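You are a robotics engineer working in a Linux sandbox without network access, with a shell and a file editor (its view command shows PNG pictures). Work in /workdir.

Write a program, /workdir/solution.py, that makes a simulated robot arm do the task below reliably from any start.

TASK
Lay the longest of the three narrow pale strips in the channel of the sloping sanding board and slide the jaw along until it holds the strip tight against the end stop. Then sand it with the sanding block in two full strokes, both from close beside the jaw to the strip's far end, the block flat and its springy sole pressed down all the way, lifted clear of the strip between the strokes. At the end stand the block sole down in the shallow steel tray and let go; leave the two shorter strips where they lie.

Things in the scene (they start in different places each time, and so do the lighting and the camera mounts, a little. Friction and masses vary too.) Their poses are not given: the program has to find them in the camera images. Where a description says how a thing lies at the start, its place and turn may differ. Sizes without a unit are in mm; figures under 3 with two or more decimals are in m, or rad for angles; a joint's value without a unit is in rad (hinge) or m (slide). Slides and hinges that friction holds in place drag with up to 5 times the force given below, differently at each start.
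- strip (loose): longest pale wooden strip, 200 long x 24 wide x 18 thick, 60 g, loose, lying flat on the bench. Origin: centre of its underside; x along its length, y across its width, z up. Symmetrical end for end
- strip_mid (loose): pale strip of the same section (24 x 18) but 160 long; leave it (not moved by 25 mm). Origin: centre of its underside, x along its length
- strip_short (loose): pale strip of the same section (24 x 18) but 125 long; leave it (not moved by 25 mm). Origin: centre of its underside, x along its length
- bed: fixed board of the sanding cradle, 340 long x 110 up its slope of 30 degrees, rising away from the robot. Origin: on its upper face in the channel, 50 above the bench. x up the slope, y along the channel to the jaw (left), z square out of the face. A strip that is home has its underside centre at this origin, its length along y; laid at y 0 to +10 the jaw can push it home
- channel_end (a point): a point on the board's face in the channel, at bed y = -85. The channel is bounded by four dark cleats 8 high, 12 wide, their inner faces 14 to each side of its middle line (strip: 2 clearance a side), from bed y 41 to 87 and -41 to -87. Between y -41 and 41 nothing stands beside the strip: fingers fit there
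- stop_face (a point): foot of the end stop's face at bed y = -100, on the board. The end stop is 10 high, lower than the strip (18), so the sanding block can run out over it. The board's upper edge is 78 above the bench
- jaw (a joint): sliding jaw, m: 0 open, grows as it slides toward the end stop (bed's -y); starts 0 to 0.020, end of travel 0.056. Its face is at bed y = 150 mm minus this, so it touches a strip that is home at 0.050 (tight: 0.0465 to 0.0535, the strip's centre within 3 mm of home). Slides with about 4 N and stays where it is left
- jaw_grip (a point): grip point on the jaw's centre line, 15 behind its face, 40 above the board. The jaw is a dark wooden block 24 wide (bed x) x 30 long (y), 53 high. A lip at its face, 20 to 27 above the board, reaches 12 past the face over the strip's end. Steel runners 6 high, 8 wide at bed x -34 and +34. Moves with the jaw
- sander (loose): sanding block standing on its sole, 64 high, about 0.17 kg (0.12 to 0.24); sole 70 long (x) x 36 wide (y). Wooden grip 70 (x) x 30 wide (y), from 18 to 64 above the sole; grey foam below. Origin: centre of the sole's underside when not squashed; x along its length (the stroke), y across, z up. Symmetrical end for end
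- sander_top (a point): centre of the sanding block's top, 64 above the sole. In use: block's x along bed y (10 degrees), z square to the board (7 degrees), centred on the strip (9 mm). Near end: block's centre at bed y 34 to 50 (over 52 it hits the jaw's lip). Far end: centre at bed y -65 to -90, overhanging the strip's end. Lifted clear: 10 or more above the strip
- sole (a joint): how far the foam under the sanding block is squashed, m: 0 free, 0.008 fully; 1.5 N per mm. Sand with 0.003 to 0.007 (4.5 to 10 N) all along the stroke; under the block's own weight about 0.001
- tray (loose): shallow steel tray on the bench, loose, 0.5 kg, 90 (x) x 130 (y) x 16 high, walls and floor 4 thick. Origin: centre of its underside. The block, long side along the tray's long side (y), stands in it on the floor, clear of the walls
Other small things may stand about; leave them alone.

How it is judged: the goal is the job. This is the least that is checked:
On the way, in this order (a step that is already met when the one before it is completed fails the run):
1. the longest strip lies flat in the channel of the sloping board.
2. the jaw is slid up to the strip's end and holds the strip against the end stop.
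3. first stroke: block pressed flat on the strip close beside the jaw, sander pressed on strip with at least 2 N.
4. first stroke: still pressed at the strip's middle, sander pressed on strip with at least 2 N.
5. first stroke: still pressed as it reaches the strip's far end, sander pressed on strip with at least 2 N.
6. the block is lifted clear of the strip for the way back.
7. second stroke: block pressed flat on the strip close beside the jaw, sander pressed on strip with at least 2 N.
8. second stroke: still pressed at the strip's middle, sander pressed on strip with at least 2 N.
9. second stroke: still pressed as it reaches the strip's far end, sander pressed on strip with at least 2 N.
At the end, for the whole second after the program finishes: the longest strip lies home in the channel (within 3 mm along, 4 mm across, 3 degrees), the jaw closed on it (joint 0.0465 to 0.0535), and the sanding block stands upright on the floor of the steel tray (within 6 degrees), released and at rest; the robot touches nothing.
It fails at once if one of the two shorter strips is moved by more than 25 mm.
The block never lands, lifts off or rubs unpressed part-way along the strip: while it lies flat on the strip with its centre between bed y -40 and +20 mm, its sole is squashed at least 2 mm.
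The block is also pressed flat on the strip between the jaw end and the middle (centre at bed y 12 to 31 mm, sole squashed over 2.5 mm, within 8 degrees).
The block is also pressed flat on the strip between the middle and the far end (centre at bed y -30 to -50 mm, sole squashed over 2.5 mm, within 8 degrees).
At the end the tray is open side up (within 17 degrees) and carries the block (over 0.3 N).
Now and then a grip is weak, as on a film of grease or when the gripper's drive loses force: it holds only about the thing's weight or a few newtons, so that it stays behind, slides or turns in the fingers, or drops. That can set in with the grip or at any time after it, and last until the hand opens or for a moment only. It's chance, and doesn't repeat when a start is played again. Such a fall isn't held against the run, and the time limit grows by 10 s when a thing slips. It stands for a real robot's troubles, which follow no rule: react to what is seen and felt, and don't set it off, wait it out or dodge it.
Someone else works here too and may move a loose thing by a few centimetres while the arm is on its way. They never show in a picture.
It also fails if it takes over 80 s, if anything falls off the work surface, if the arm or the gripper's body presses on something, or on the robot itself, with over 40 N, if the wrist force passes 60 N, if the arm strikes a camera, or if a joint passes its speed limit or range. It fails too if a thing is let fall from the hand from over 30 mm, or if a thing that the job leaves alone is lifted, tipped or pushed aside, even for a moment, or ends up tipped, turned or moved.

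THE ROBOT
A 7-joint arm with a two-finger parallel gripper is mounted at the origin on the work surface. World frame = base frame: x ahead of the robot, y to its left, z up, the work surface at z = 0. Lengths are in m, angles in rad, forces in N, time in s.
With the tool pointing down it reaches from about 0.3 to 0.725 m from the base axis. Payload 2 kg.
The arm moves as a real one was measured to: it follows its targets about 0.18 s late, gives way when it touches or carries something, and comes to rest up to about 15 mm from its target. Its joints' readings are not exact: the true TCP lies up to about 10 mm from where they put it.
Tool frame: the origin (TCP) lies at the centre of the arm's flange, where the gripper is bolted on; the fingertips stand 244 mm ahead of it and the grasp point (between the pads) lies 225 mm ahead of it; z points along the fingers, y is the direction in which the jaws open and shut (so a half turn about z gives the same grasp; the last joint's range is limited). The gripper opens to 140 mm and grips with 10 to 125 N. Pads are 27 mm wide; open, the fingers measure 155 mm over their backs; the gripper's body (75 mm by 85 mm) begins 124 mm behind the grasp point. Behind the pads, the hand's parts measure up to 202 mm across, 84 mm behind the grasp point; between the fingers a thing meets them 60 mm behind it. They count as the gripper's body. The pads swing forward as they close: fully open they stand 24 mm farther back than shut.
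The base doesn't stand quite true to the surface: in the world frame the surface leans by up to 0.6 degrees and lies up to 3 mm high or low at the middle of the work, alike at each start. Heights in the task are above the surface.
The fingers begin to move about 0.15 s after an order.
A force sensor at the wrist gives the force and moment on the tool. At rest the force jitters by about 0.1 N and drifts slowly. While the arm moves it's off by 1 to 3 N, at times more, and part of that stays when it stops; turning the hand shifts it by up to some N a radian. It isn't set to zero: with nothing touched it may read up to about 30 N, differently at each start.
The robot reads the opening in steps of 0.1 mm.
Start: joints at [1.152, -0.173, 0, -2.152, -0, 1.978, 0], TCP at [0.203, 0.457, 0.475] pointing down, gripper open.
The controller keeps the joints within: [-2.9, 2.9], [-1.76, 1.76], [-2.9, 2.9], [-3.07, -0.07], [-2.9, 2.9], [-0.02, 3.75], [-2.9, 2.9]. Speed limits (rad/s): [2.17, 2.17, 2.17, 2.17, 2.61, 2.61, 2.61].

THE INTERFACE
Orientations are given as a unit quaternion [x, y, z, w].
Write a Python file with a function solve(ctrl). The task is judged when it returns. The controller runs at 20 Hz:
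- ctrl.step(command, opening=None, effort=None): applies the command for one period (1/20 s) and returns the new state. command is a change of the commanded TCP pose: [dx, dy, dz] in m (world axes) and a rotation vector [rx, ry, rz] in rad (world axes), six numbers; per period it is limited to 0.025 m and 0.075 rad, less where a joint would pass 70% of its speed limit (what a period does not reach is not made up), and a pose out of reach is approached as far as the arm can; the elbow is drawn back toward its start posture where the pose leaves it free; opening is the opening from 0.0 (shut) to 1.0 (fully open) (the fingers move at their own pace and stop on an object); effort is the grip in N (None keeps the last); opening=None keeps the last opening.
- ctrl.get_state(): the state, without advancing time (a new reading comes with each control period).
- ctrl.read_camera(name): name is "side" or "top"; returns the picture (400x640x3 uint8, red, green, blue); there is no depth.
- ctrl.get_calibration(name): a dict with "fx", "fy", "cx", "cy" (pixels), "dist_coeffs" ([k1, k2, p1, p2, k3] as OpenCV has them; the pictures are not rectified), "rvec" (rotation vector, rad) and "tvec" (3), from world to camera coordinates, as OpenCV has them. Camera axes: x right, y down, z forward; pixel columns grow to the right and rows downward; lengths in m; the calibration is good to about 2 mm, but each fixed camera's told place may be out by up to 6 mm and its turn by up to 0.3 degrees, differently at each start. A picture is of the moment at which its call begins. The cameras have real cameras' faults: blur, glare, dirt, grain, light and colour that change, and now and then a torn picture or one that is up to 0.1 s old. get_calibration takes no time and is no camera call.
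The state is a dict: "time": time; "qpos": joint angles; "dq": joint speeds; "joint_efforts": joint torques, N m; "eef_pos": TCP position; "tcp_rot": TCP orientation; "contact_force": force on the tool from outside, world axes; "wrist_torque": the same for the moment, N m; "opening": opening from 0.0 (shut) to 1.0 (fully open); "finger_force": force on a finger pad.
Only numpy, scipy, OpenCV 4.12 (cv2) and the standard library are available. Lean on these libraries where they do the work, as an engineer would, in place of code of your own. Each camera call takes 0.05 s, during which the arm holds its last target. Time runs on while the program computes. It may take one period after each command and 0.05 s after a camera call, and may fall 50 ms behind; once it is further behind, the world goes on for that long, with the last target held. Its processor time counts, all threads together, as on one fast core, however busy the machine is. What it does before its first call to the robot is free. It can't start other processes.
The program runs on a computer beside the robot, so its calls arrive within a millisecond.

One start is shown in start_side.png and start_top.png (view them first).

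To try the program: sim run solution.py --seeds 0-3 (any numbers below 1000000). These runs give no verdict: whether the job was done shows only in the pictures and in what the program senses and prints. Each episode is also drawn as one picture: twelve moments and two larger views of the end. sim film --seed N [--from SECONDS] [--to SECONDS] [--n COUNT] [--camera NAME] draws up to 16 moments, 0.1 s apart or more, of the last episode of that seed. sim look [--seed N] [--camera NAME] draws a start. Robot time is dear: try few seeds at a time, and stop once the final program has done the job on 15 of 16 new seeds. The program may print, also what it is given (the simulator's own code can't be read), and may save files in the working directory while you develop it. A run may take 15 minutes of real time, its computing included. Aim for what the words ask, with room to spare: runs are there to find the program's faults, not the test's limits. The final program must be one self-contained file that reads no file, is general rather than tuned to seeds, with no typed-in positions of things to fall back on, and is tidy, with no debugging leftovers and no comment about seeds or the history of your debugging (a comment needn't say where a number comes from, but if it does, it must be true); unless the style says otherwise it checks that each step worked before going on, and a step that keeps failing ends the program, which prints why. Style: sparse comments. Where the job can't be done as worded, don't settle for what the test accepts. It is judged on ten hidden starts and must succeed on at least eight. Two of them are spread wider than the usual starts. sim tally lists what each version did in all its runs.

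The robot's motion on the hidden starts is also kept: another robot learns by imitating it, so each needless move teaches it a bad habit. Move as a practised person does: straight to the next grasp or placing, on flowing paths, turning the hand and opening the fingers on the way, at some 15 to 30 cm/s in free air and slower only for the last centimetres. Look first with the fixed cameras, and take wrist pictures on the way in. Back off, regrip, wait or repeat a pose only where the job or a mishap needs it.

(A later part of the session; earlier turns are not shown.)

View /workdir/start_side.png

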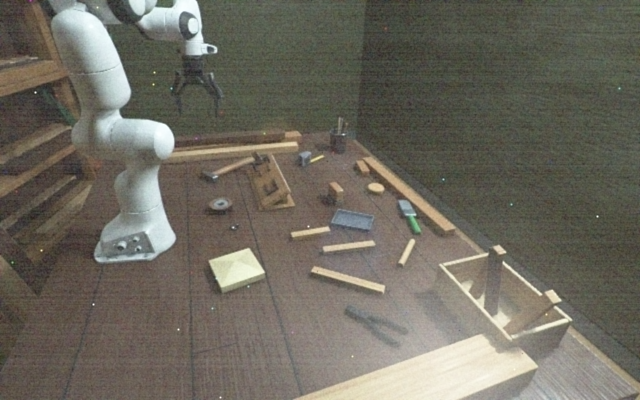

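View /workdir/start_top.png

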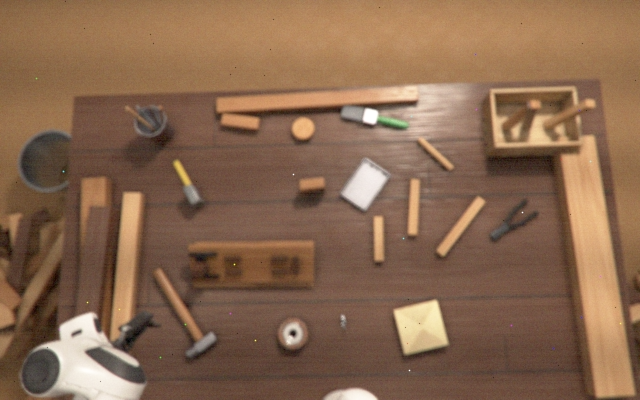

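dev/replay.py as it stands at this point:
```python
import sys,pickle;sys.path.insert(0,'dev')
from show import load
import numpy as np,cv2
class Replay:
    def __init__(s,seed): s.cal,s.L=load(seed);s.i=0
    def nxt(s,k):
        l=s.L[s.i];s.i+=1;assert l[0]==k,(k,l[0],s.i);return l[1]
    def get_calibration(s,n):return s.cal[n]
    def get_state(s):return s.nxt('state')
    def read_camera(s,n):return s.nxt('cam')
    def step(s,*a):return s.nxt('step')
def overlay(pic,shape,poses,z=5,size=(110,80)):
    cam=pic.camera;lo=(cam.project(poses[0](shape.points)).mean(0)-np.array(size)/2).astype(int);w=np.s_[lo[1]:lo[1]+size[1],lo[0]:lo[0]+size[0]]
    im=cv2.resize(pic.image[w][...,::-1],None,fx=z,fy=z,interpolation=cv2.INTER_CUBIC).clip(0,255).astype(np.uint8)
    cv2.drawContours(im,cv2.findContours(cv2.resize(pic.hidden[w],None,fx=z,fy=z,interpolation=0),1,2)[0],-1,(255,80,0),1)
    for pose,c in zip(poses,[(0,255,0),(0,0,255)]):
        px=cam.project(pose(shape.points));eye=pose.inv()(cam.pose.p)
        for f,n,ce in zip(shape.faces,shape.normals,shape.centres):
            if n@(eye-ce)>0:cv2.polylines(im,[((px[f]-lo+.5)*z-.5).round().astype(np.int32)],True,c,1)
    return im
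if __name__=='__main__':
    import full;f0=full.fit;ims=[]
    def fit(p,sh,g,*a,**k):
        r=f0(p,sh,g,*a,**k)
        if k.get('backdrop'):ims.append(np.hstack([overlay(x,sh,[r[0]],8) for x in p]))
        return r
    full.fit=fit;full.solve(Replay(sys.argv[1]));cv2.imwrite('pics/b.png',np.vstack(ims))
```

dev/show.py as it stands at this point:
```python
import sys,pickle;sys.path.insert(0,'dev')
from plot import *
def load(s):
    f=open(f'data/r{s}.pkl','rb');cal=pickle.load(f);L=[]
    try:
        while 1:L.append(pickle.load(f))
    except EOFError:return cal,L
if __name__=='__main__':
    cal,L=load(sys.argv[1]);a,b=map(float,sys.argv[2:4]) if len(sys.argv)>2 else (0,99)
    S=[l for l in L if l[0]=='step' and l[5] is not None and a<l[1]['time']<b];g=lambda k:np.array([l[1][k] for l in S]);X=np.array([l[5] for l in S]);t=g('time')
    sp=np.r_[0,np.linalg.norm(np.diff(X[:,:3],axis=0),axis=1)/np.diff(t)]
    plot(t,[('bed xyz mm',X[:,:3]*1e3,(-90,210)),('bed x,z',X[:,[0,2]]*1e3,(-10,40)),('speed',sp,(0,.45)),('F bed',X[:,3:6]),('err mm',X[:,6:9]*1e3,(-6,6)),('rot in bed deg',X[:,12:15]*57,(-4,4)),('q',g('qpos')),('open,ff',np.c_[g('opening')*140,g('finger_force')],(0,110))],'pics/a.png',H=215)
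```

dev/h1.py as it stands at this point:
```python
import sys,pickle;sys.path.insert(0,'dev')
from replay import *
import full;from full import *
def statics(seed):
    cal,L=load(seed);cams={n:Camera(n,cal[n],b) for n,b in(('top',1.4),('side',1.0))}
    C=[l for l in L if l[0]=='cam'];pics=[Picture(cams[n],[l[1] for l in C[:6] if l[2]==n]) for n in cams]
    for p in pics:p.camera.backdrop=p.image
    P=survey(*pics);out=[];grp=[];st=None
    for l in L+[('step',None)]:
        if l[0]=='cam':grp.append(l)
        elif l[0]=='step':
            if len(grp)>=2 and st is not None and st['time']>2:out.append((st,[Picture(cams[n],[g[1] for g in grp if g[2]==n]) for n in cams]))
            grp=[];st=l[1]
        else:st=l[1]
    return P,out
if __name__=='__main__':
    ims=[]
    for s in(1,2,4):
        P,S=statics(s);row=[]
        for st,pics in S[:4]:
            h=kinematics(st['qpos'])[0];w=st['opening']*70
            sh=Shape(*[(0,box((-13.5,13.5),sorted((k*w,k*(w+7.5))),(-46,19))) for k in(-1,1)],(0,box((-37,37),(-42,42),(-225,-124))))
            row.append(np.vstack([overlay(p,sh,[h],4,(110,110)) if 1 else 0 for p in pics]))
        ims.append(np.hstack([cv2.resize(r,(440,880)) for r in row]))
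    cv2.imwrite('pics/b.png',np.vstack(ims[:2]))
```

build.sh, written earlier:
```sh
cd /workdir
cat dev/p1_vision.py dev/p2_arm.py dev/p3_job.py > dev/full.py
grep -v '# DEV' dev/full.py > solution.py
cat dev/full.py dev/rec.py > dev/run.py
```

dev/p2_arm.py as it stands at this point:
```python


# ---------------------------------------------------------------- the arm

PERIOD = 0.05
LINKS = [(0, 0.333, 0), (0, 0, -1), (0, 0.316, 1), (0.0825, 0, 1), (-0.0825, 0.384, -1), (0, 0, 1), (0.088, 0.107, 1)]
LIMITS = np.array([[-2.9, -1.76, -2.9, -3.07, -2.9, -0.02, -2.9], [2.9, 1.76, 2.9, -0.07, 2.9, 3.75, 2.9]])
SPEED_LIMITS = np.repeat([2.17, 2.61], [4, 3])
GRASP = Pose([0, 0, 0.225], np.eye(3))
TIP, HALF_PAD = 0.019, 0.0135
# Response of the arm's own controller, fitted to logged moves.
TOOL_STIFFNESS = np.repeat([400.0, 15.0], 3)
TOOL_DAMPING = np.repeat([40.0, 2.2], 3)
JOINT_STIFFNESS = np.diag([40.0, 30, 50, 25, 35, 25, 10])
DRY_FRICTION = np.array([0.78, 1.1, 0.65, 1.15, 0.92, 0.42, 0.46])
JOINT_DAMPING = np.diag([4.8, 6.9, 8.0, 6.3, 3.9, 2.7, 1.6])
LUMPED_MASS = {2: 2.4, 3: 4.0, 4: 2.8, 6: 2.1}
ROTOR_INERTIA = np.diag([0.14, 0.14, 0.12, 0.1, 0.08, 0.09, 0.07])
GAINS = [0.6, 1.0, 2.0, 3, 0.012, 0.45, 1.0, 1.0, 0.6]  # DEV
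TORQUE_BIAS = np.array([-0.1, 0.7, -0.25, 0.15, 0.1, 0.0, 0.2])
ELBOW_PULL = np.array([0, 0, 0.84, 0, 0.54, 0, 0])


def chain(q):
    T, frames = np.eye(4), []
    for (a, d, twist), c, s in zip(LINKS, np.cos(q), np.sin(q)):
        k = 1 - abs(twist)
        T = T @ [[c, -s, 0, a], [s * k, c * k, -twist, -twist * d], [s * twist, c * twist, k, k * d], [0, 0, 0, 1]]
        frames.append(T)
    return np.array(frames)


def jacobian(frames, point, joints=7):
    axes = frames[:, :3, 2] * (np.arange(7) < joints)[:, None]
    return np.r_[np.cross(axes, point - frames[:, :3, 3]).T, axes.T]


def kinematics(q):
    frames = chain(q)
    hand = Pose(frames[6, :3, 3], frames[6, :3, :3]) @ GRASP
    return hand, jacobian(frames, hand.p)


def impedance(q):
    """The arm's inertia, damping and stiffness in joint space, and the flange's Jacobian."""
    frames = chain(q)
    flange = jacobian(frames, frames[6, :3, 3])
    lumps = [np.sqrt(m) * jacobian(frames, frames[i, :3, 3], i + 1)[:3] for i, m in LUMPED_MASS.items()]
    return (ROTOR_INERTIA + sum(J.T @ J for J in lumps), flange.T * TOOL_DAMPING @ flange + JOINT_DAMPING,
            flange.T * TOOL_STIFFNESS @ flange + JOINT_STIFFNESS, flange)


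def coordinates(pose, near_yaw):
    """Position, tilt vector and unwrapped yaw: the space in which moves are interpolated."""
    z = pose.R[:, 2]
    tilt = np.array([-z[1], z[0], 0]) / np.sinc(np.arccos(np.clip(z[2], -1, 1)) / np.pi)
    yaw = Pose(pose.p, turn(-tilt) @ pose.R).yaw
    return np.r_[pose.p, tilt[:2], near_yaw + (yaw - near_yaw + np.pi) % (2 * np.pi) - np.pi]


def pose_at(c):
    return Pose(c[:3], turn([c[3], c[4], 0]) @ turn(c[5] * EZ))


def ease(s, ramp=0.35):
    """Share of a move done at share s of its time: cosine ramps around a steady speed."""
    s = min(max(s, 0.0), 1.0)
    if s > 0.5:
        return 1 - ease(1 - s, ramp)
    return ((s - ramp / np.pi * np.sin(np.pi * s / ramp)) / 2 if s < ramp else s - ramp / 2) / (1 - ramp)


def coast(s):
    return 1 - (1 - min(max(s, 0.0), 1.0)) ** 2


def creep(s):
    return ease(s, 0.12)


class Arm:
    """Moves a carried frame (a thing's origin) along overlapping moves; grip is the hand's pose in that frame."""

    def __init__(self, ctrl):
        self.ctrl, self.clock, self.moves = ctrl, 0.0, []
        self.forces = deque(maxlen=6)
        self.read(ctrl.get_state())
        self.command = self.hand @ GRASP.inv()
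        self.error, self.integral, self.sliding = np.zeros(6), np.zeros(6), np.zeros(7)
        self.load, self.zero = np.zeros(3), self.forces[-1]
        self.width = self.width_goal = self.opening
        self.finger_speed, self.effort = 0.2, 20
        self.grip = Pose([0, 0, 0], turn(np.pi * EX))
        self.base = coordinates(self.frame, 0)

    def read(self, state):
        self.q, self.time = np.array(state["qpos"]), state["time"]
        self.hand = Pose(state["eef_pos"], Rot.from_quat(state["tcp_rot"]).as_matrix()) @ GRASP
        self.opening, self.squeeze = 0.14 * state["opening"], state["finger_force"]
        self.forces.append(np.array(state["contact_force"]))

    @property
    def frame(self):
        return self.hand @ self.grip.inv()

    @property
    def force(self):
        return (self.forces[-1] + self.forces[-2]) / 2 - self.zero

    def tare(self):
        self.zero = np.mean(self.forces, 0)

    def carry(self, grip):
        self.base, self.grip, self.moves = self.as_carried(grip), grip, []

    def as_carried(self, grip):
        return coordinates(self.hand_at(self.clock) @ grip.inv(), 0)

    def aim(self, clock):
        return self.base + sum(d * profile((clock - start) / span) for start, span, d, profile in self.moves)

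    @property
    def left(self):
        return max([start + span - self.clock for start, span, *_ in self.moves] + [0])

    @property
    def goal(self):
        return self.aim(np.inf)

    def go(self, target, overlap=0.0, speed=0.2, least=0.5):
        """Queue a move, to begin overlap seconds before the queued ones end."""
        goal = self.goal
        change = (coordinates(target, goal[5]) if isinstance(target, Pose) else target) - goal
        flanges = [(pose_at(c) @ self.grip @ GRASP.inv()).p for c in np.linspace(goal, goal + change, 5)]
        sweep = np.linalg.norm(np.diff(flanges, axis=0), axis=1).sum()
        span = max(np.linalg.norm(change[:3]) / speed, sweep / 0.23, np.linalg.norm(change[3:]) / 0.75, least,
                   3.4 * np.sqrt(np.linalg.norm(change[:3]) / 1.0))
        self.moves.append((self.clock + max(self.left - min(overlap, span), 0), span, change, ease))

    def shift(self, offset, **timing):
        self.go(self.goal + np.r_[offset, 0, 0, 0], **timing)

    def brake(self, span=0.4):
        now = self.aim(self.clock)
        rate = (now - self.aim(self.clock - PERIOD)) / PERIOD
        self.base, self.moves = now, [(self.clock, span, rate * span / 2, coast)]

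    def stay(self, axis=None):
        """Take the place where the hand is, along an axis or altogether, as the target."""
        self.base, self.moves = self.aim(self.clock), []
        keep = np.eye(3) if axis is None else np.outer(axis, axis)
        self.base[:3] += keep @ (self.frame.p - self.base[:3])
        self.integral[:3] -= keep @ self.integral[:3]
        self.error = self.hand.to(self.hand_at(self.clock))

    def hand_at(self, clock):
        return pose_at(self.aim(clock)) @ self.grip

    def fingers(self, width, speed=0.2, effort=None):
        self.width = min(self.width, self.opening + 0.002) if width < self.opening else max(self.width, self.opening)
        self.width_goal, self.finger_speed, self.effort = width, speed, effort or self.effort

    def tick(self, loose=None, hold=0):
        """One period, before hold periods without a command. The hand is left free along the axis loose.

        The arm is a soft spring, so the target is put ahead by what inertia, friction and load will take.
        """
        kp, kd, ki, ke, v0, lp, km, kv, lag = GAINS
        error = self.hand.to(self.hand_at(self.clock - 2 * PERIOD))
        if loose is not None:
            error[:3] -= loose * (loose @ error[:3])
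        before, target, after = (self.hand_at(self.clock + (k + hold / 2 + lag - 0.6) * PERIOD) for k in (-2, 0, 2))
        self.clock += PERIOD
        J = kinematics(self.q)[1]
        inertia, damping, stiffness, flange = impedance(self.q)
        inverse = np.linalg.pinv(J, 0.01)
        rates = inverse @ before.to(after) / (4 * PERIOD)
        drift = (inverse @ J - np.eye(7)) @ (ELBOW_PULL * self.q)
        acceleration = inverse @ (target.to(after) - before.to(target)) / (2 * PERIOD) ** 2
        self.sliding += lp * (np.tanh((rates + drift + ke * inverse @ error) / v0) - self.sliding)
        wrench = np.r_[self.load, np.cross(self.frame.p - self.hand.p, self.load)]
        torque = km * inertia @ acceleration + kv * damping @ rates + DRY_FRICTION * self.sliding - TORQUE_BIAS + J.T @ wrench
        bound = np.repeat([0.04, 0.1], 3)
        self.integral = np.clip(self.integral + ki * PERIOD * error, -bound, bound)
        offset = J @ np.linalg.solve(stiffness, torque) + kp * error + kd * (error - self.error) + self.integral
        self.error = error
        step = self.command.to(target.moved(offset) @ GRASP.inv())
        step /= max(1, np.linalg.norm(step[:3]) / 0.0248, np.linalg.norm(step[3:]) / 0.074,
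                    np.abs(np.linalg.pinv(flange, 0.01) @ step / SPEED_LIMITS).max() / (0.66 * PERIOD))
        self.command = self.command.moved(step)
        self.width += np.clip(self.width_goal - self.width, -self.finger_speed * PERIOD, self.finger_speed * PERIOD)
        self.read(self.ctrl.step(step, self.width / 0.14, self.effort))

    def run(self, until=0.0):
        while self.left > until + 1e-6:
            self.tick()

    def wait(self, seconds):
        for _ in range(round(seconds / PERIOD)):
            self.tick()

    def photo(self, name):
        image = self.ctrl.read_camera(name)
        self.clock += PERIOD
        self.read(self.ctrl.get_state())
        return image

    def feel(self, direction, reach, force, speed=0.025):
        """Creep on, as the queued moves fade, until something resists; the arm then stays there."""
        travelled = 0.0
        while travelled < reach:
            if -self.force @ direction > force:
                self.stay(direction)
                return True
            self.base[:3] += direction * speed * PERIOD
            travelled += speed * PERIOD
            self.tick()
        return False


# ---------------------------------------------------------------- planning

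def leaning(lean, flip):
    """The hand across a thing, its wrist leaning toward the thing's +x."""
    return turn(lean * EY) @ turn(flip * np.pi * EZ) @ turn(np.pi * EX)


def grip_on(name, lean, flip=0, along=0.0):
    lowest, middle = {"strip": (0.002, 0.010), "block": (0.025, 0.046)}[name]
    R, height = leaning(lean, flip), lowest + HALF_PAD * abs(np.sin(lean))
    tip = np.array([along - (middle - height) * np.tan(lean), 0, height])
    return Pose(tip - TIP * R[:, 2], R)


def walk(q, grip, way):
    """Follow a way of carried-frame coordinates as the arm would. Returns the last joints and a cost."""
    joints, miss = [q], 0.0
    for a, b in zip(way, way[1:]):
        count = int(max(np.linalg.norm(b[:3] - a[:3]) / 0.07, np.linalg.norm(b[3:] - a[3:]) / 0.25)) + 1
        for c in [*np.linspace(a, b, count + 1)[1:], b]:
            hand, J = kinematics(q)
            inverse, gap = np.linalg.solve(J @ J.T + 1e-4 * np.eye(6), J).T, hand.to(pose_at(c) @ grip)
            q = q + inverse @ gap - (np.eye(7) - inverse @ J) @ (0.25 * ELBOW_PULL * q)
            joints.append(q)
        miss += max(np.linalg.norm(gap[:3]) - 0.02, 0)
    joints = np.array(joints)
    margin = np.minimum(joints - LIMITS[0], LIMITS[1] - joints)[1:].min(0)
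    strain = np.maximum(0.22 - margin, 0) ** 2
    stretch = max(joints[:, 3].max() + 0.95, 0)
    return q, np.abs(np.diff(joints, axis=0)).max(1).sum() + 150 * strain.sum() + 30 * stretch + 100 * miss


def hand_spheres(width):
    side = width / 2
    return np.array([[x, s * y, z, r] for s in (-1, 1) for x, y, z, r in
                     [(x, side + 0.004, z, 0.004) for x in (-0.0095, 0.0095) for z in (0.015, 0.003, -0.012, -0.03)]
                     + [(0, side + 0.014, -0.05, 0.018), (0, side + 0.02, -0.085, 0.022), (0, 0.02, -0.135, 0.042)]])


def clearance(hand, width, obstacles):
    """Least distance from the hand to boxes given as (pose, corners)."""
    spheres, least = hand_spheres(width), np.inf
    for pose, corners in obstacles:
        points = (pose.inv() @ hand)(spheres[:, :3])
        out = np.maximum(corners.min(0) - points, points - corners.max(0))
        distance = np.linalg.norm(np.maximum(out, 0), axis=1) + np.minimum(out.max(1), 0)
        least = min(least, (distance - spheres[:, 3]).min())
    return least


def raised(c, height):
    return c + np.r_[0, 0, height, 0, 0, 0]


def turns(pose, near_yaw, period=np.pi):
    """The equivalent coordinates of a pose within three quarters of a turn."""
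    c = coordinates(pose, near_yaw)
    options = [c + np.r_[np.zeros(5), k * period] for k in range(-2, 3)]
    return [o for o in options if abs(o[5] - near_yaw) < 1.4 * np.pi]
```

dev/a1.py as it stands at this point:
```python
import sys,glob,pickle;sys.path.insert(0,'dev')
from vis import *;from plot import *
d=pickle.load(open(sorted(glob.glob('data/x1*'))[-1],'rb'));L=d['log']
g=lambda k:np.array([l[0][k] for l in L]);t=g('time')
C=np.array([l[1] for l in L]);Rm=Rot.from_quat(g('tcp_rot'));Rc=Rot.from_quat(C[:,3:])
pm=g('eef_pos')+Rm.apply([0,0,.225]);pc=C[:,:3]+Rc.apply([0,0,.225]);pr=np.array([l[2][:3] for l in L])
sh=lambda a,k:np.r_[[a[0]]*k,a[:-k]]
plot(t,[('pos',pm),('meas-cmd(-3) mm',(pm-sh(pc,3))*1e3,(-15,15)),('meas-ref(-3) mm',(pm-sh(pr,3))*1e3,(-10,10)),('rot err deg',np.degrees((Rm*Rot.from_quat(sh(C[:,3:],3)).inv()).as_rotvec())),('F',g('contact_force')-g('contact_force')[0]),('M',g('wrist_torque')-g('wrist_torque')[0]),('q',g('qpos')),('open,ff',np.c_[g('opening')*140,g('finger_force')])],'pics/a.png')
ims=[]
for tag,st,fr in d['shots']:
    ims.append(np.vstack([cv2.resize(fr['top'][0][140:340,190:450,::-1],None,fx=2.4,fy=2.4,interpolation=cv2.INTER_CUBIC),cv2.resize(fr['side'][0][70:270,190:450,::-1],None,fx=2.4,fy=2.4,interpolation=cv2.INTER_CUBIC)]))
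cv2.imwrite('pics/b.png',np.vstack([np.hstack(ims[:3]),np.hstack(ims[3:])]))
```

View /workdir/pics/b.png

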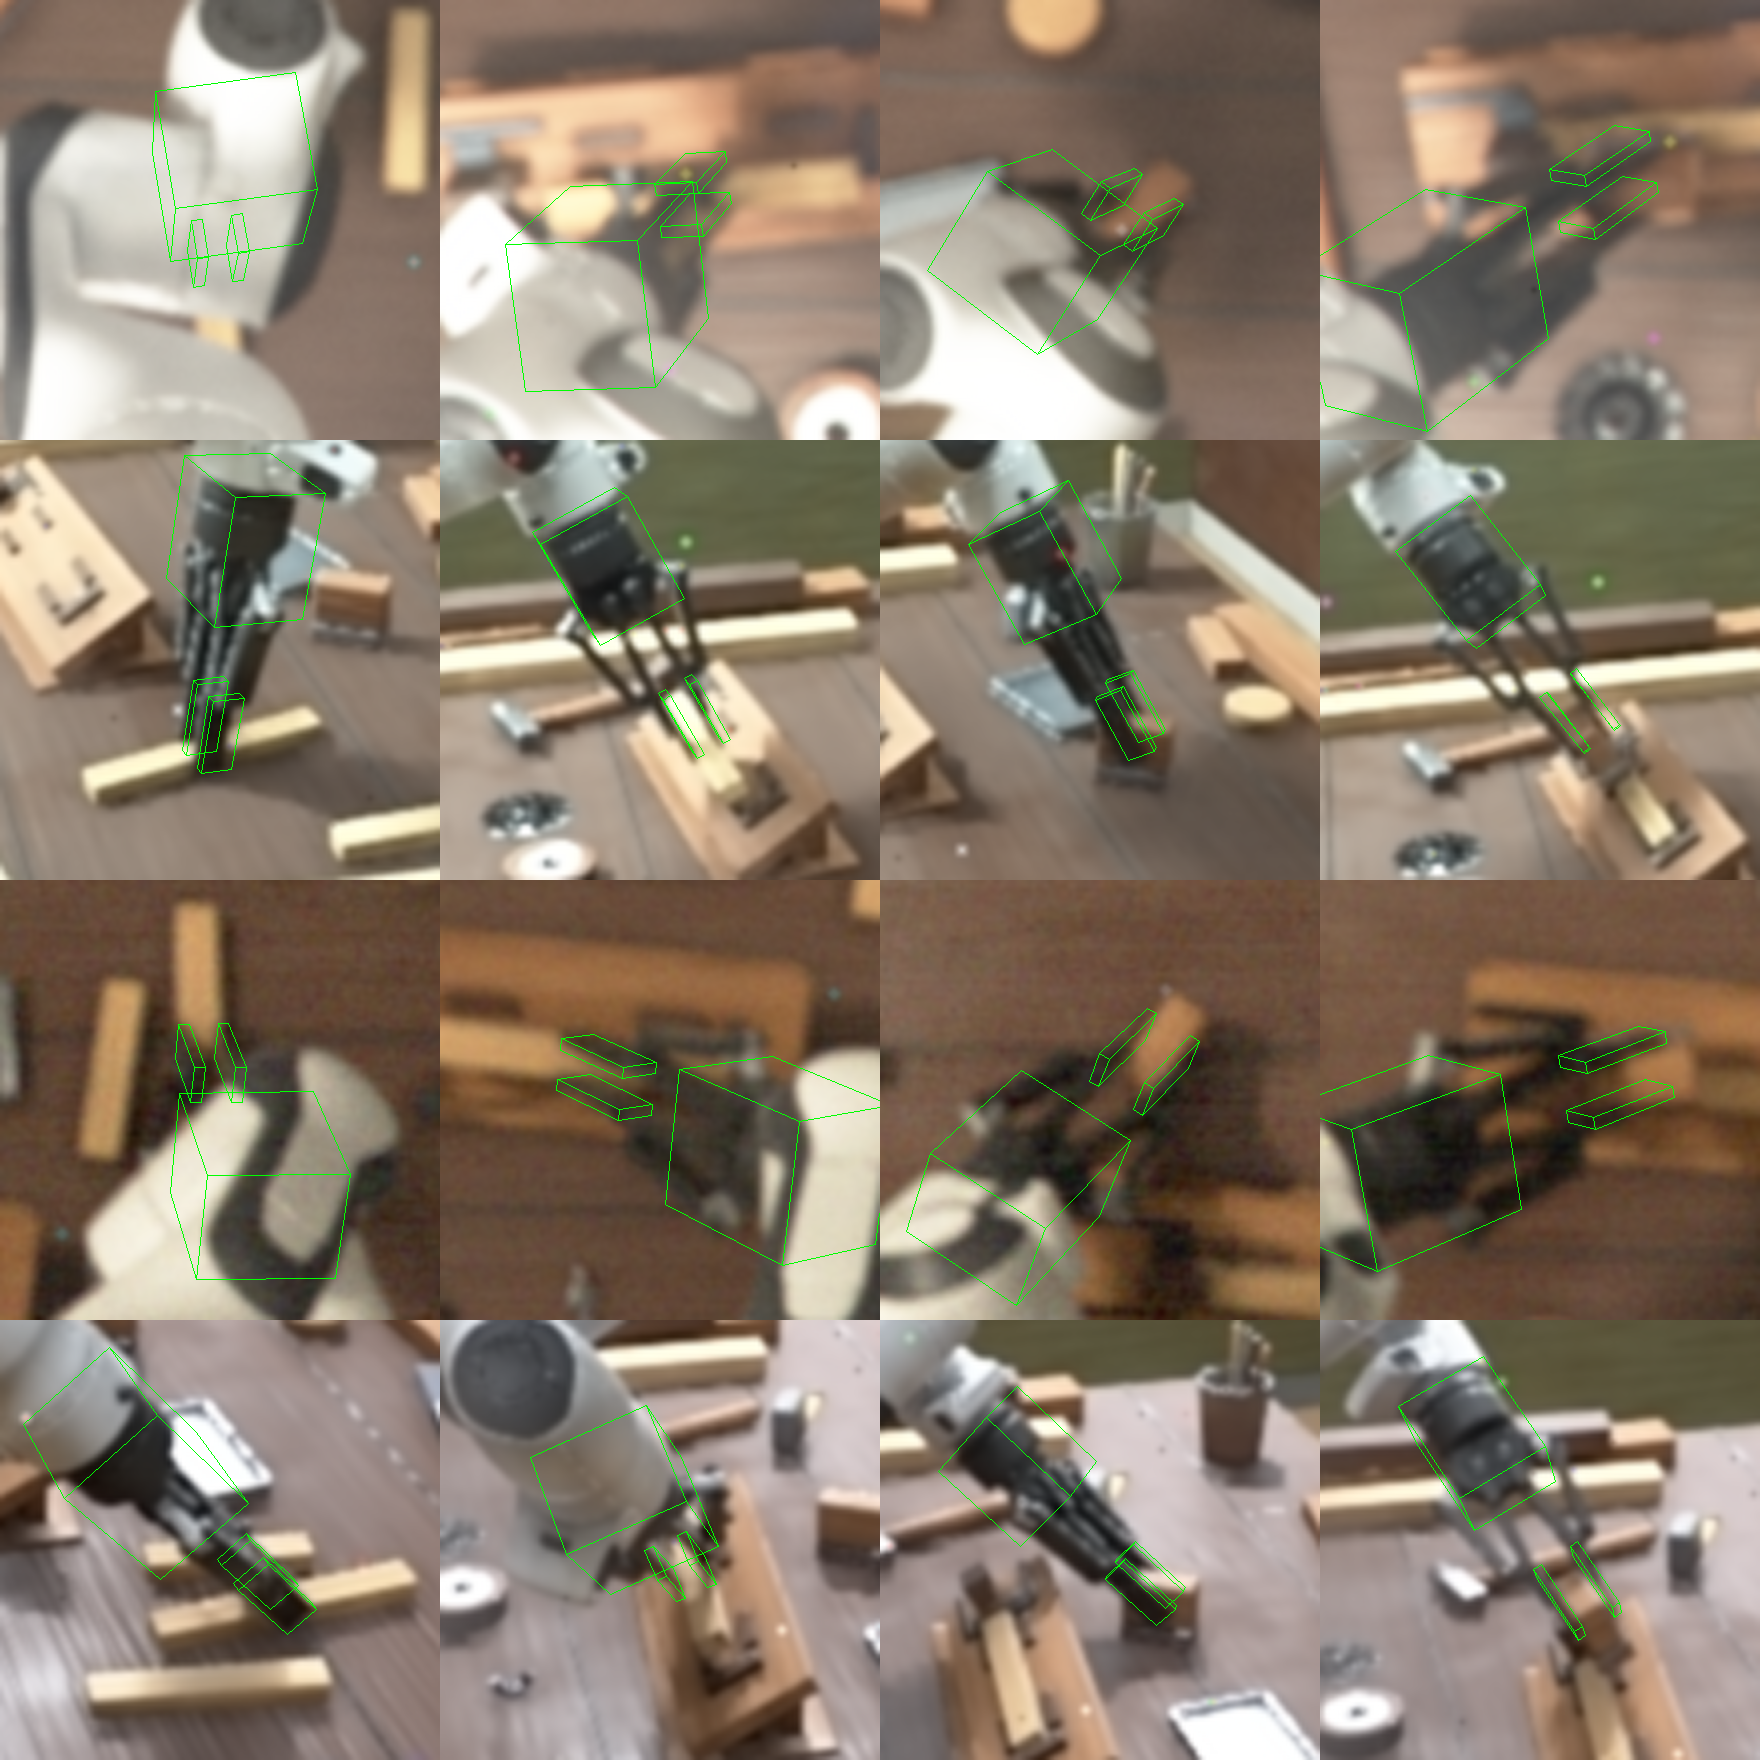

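```bash
cd /workdir; python3 - <<'E'
import pickle,glob,numpy as np
np.set_printoptions(precision=5,suppress=True,linewidth=160)
S=[pickle.load(open(f,'rb'))['state'] for f in sorted(glob.glob('data/s0*'))]
for k in('joint_efforts','qpos'):
    a=np.array([s[k] for s in S]);print(k,a.mean(0),a.std(0))
L=pickle.load(open('data/x2.pkl','rb'))['log'];a=np.array([l[0]['joint_efforts'] for l in L[-4:]]);print(a.std(0))
E
```

```text
joint_efforts [ -0.11502 -25.33844  -0.31014  23.66393   0.65555   2.50325   0.13525] [0.00614 0.00637 0.00669 0.00503 0.00459 0.00563 0.00612]
qpos [ 1.152   -0.17406  0.      -2.15066  0.00001  1.97811  0.     ] [0.00001 0.00001 0.00001 0.00002 0.00001 0.00001 0.00001]
[0.20952 0.0032  0.12985 0.00639 0.00398 0.00496 0.02108]
```

```bash
cd /workdir; python3 - <<'E'
s=open('dev/p2_arm.py').read()
a=s.index("        flanges = [");b=s.index("    def shift")
s=s[:a]+'''        flanges = [(pose_at(c) @ self.grip @ GRASP.inv()).p for c in np.linspace(goal, goal + change, 5)]
        sweep = np.linalg.norm(np.diff(flanges, axis=0), axis=1).sum()
        joints, _ = trace(self.q_goal if self.left > 0 else self.q, self.grip, goal, goal + change)
        haste = (np.abs(np.diff(joints, axis=0)) / SPEED_LIMITS).max() * (len(joints) - 2)
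        distance = np.linalg.norm(change[:3])
        span = max(distance / speed, sweep / 0.25, np.linalg.norm(change[3:]) / 0.8, haste / 0.38,
                   3.2 * np.sqrt(distance), least)
        self.q_goal = joints[-1]
        self.moves.append((self.clock + max(self.left - min(overlap, span), 0), span, change, ease))

'''+s[b:]
a=s.index("def walk");b=s.index("    margin = np.min")
s=s[:a]+'''def walk(q, grip, way):
    """Follow a way of carried-frame coordinates. Returns the last joints and a cost for travel and strain."""
    joints, miss = q[None], 0.0
    for a, b in zip(way, way[1:]):
        leg, gap = trace(joints[-1], grip, a, b)
        joints, miss = np.r_[joints, leg[1:]], miss + max(gap - 0.02, 0)
'''+s[b:].replace("return q, np.abs","return joints[-1], np.abs")
s=s.replace("def ease(",'''def trace(q, grip, a, b):
    """The joints the arm will pass through between two sets of coordinates, and by how much it falls short."""
    count = int(max(np.linalg.norm(b[:3] - a[:3]) / 0.07, np.linalg.norm(b[3:] - a[3:]) / 0.25)) + 1
    joints = [q]
    for c in [*np.linspace(a, b, count + 1)[1:], b]:
        hand, J = kinematics(q)
        inverse, gap = np.linalg.solve(J @ J.T + 1e-4 * np.eye(6), J).T, hand.to(pose_at(c) @ grip)
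        pull = 0.3 * ELBOW_PULL * q * (len(joints) <= count)
        q = q + inverse @ gap - (np.eye(7) - inverse @ J) @ pull
        joints.append(q)
    return np.array(joints), np.linalg.norm(gap[:3])


def ease(''',1)
s=s.replace("np.repeat([0.04, 0.1], 3)","np.repeat([0.07, 0.2], 3)")
s=s.replace("        self.base, self.moves = now, [(self.clock, span, rate * span / 2, coast)]","        self.base, self.moves, self.q_goal = now, [(self.clock, span, rate * span / 2, coast)], self.q")
s=s.replace("        self.base = coordinates(self.frame, 0)","        self.base, self.q_goal = coordinates(self.frame, 0), self.q")
open('dev/p2_arm.py','w').write(s)
E
sh dev/build.sh; cat dev/full.py - > dev/cal.py <<'E'

def solve(ctrl):
    import pickle
    job=Job(ctrl);arm=job.arm;job.leans=lambda *a:[(0,0.)]
    job.pick('strip',[(0,.1,.1)]);arm.shift(.17*EZ);arm.run()
    rng=np.random.default_rng(int(abs(job.poses['bed'].p[0])*1e6));out=[]
    def pick_next(q,cur):
        for _ in range(400):
            c=np.r_[rng.uniform(.42,.7),np.clip(cur[1]+rng.normal()*.2,-.35,.35),rng.uniform(.19,.22),rng.uniform(-.6,.6),rng.uniform(-.6,.4),cur[5]+rng.normal()*.9]
            if np.hypot(*c[3:5])>.7 or np.hypot(*c[3:5])<.25:continue
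            q2,cost=walk(q,arm.grip,[cur,c])
            if .7<cost<1.8 and q2[3]>-2.85 and abs(q2[6])<2.5:return q2,c
    nxt=pick_next(arm.q,arm.goal)
    while arm.time<73 and nxt:
        arm.go(nxt[1]);arm.run();arm.wait(.45)
        q=arm.q;pics=job.pictures(1);out.append((q,arm.q,arm.opening,arm.squeeze,[p.image.astype(np.uint8) for p in pics],np.abs(arm.error).max()))
        nxt=pick_next(arm.q,arm.goal)
    print(len(out))
    pickle.dump(dict(out=out,grip=(arm.grip.p,arm.grip.R),cams={n:(ctrl.get_calibration(n),c.pose.p,c.pose.R,c.backdrop) for n,c in job.cameras.items()},poses={n:(p.p,p.R) for n,p in job.poses.items()}),open('data/cal_%.4f.pkl'%job.poses['bed'].p[0],'wb'))
E
sim run dev/cal.py --seeds 4-6 | grep -v look; ls data/cal*
```

```text
seed 4: ran (75.47 s, 0.77 s of it while the program computed)
  peaks (forces smoothed over 0.04 s; joint_speed as a share of its limit): {'wrist_N': 14.46, 'joint_speed': 0.55}
  printed:
    plan 0.30 strip [[2.92, 0.0, 0.0, -0.49, 0.81], [3.61, 0.0, 1.0, -3.63, 0.81], [5.19, 0.0, 1.0, -0.49, -2.33]]
    touch [ 0.6 -0.1 -1.9]
    grasp 6.62 20.3 71 [ 0.  -0.   2.6]
    31
seed 5: ran (75.38 s, 0.68 s of it while the program computed)
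  peaks (forces smoothed over 0.04 s; joint_speed as a share of its limit): {'wrist_N': 12.39, 'joint_speed': 0.59}
  printed:
    plan 0.30 strip [[3.85, 0.0, 0.0, -2.01, 2.38], [4.65, 0.0, 1.0, -2.01, -0.76], [868.71, 0.0, 0.0, -2.01, -3.9]]
    touch [ 0.4 -0.4 -2.4]
    grasp 7.38 20.3 71 [-0.1  0.3  2.2]
    30
seed 6: ran (75.43 s, 0.57 s of it while the program computed)
  peaks (forces smoothed over 0.04 s; joint_speed as a share of its limit): {'wrist_N': 9.39, 'joint_speed': 0.63}
  printed:
    plan 0.30 strip [[3.18, 0.0, 0.0, -0.65, 1.04], [4.16, 0.0, 1.0, -3.79, 1.04], [4.81, 0.0, 1.0, -0.65, -2.1]]
    touch [ 0.7  0.1 -2.9]
    grasp 6.92 20.3 71 [-0.2  0.3  1.8]
    30
seed 4 drawn, picture: /workdir/pics/film_35_4.png
seed 5 drawn, picture: /workdir/pics/film_35_5.png
seed 6 drawn, picture: /workdir/pics/film_35_6.png
3 run
data/cal_0.4200.pkl
data/cal_0.4232.pkl
data/cal_0.4741.pkl
```

```bash
cd /workdir; cat > dev/c1.py <<'E'
import sys,pickle,glob;sys.path.insert(0,'dev')
from replay import *
import full;from full import *
np.set_printoptions(precision=2,suppress=True,linewidth=200)
R=[pickle.load(open(f,'rb')) for f in sorted(glob.glob('data/cal_*'))]
for r in R:
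    r['C']={};r['told']={}
    for (n,(cal,p,Rm,bd)),b in zip(r['cams'].items(),(1.4,1.)):
        c=Camera(n,cal,b);r['told'][n]=c.pose;c.pose=Pose(p,Rm);c.backdrop=bd;r['C'][n]=c
NP=7
def model(x,k,q):
    y=x[-len(R)*15:].reshape(-1,15)[k];dq=x[:7] if len(x)==7+45 else x[7*k:7*k+7]
    S=kinematics(q+dq*1e-3)[0]@Pose(*R[k]['grip']).inv()@Pose([y[0]*1e-3,0,y[1]*1e-3],turn(y[2]*1e-3*EY))
    return S,{n:R[k]['told'][n].moved(y[3+6*i:9+6*i]*1e-3) for i,n in enumerate(('top','side'))}
def measure(x):
    M=[];ims=[]
    for k,r in enumerate(R):
        for q0,q,op,sq,im,err in r['out']:
            q=(q+q0)/2;S,cp=model(x,k,q) if x is not None else (kinematics(q)[0]@Pose(*r['grip']).inv(),None)
            j=Job.__new__(Job);j.held='strip';j.arm=SimpleNamespace(q=q,hand=kinematics(q+(x[:7]*1e-3 if x is not None else 0))[0],opening=op);j.offset=np.zeros(3)
            for (n,c),i in zip(r['C'].items(),im):
                if cp:c.pose=cp[n]
                p=Picture.__new__(Picture);p.camera=c;p.image=i.astype(np.float32);p.hidden=np.zeros((400,640),np.uint8);j.mask(p,'strip')
                P,s=fit([p],STRIPS[200],S,[.01,.01,.01,.005,.03,.03] if x is None else [.004,.004,.004,.003,.01,.01],(3,2,1,1,0,0),S.R,True)
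                if s[0]>.7:
                    H,b,_=compare(p,STRIPS[200],P,0,c.backdrop);w,V=np.linalg.eigh(H*np.outer(*[[1,1,1,10,10,10]]*2)*1e-6)
                    w=np.sqrt(1/(150/np.maximum(w,1e-6)+.4**2));M.append((k,n,q,c.pose.inv()@P,c.pose,(V*w).T*[1e3,1e3,1e3,100,100,100]))
    return M
def res(x,M):
    o=[]
    for k,n,q,rel,c0,Wt in M:
        S,cp=model(x,k,q);o.append(Wt@(c0@rel).to(c0@cp[n].inv()@S))
    return np.r_[np.ravel(o),(x[-45:].reshape(3,15)/np.r_[8,3,10,[3]*3,[2.5]*3,[3]*3,[2.5]*3]).ravel(),x[:-45]/10]
x=None
for it in range(2):
    M=measure(x);print(len(M),sum(m[1]=='top' for m in M))
    r=least_squares(res,np.zeros(52) if x is None else x,args=(M,),loss='soft_l1',max_nfev=12);x=r.x
    print('cost',r.cost,'dq mrad',x[:7],'+-',np.sqrt(np.diag(np.linalg.inv(r.jac.T@r.jac)))[:7]);print(x[7:].reshape(3,15))
r0=least_squares(lambda y:res(np.r_[np.zeros(7),y],M),x[7:],loss='soft_l1',max_nfev=12);print('no offsets',r0.cost)
r=least_squares(res,np.r_[np.tile(x[:7],2),x],args=(M,),loss='soft_l1',max_nfev=12);print('per run',r.cost);print(r.x[:21].reshape(3,7))
print('rms',np.std(res(x,M)[:6*len(M)].reshape(-1,6),0))
pickle.dump((x,M),open('data/c1.pk','wb'))
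E
OPENBLAS_NUM_THREADS=1 python3 dev/c1.py
```

```text
138 56
cost 114.33016177315653 dq mrad [ -0.08   1.94  -1.21  -3.39  19.68  -2.17 -15.87] +- [3.11 2.26 3.06 1.97 1.09 1.8  2.26]
[[ 0.26  0.52  4.32  0.79  0.46 -3.73  0.52  0.23  0.47  0.11 -6.11 -1.    0.03  0.8  -0.57]
 [ 2.35  0.63  9.58  0.06 -1.22  3.78 -1.76 -0.57  1.84  0.72  1.58  2.1  -0.57  0.84 -0.9 ]
 [ 3.84 -0.43 -8.08  0.13 -0.84  2.36 -0.24 -0.19  1.41  0.14  0.17 -1.03 -2.7  -0.51 -3.07]]
140 57
cost 46.891193634179345 dq mrad [ -0.63   3.62  -0.02  -4.23  23.07  -3.57 -16.83] +- [2.65 2.03 2.55 1.63 0.87 1.55 1.85]
[[  0.71   1.     3.72   0.28   0.7   -2.62   0.37   0.17   0.15   0.39  -6.73  -1.36   0.35   1.64  -0.32]
 [  4.29   0.98   9.11   0.5   -0.87   3.96  -1.19  -1.04   1.83   0.06   1.54   1.63   0.08  -0.41  -0.98]
 [  4.67   0.26 -10.    -0.19  -0.33   1.83  -0.39  -0.34   1.8    0.11   0.6   -0.56  -3.11   0.57  -3.27]]
no offsets 355.84080469246146
per run 49.592034076541225
[[  0.16  -0.05  -0.35  -4.27  22.74  -4.13 -13.41]
 [ -2.47   7.95   1.73  -3.1   22.64  -3.98 -17.56]
 [  0.27   4.14  -0.68  -4.24  22.6   -3.33 -17.37]]
rms [0.02 0.02 0.09 0.31 0.46 0.56]
```

```bash
cd /workdir; sed -i 's/for it in range(2):/for it in range(4):/' dev/c1.py; OPENBLAS_NUM_THREADS=1 python3 dev/c1.py | tail -11
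python3 - <<'E'
import sys;sys.path.insert(0,'dev')
from show import *
cal,L=load(2);ims=[];t=0
for l in L:
    if l[0]!='cam':t=l[1]['time']
    elif 19<t<21.3 and l[2]=='top':ims.append(cv2.resize(l[1][140:240,230:330,::-1],None,fx=4.5,fy=4.5,interpolation=2))
cv2.imwrite('pics/b.png',np.vstack([np.hstack(ims[:4]),np.hstack(ims[4:8])]))
E
```

View /workdir/pics/b.png

```text
141 58
cost 37.72227514032489 dq mrad [ -1.62   4.94   1.79  -4.35  23.98  -4.55 -15.96] +- [2.5  2.   2.38 1.49 0.83 1.45 1.72]
[[  0.98   1.29   3.29  -0.2    0.6   -0.04   0.49   0.14  -0.58   0.73  -6.74  -1.29   0.36   2.52   0.02]
 [  5.67   1.28   8.32   0.77  -0.68   4.64  -0.91  -1.56   1.74   0.24   1.99   1.55   0.08  -0.87  -0.98]
 [  4.95   1.15 -10.99  -0.22  -0.05   2.06  -0.33  -0.44   1.94  -0.01   1.18  -0.36  -3.09   1.09  -3.35]]
no offsets 411.0597130357403
per run 40.97627624493798
[[ -0.28   1.03   1.01  -5.47  23.54  -4.73 -13.77]
 [ -3.13   9.77   3.17  -2.73  23.69  -5.35 -16.15]
 [ -0.87   4.88   1.27  -4.24  23.46  -4.   -15.75]]
rms [0.01 0.01 0.08 0.3  0.34 0.48]
```

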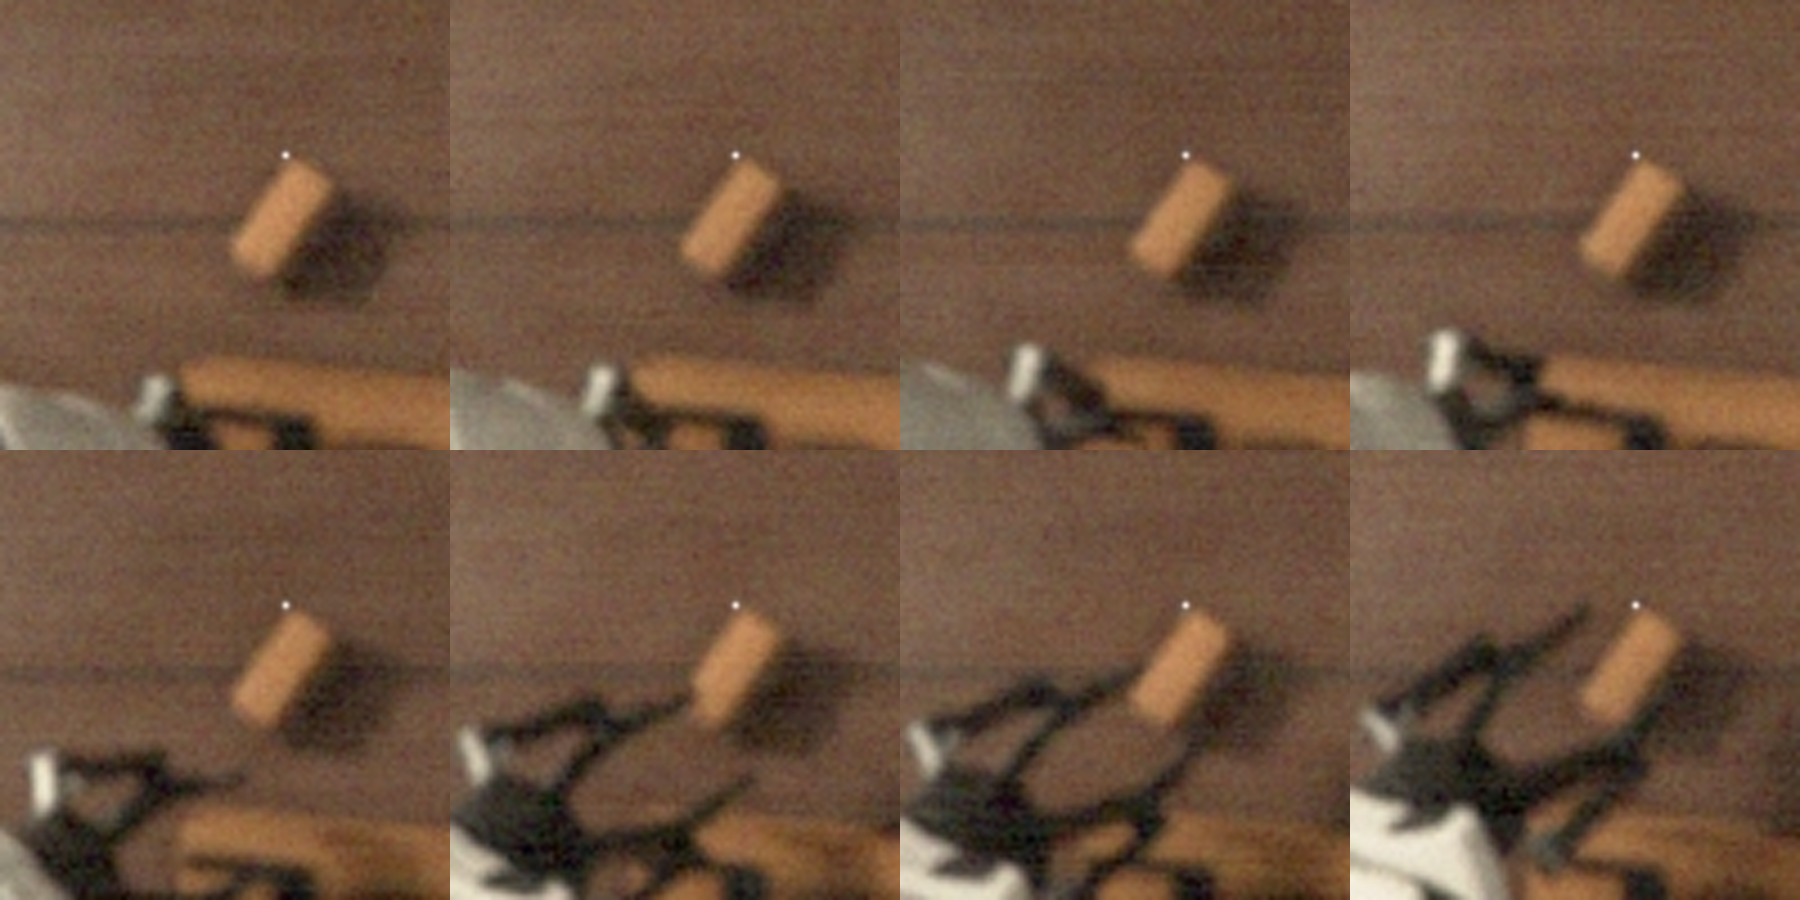

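```bash
cd /workdir; cat > dev/h2.py <<'E'
import sys;sys.path.insert(0,'dev')
from h1 import *
cal,L=load(3);cams={n:Camera(n,cal[n],b) for n,b in(('top',1.4),('side',1.0))}
C=[l for l in L if l[0]=='cam'];pics=[Picture(cams[n],[l[1] for l in C[:6] if l[2]==n]) for n in cams];P=survey(*pics)
s=P['strip'];n=s.moved(np.r_[-.0043,.0383,0,0,0,0])
ims=[overlay(p,STRIPS[200],[s,n],6,(100,90)) for p in [pics[1]]+[Picture(cams[l[2]],[l[1]]) for l in C[6:11]]]
cv2.imwrite('pics/b.png',np.vstack([np.hstack(ims[:3]),np.hstack(ims[3:])]))
E
python3 dev/h2.py
```

View /workdir/pics/b.png

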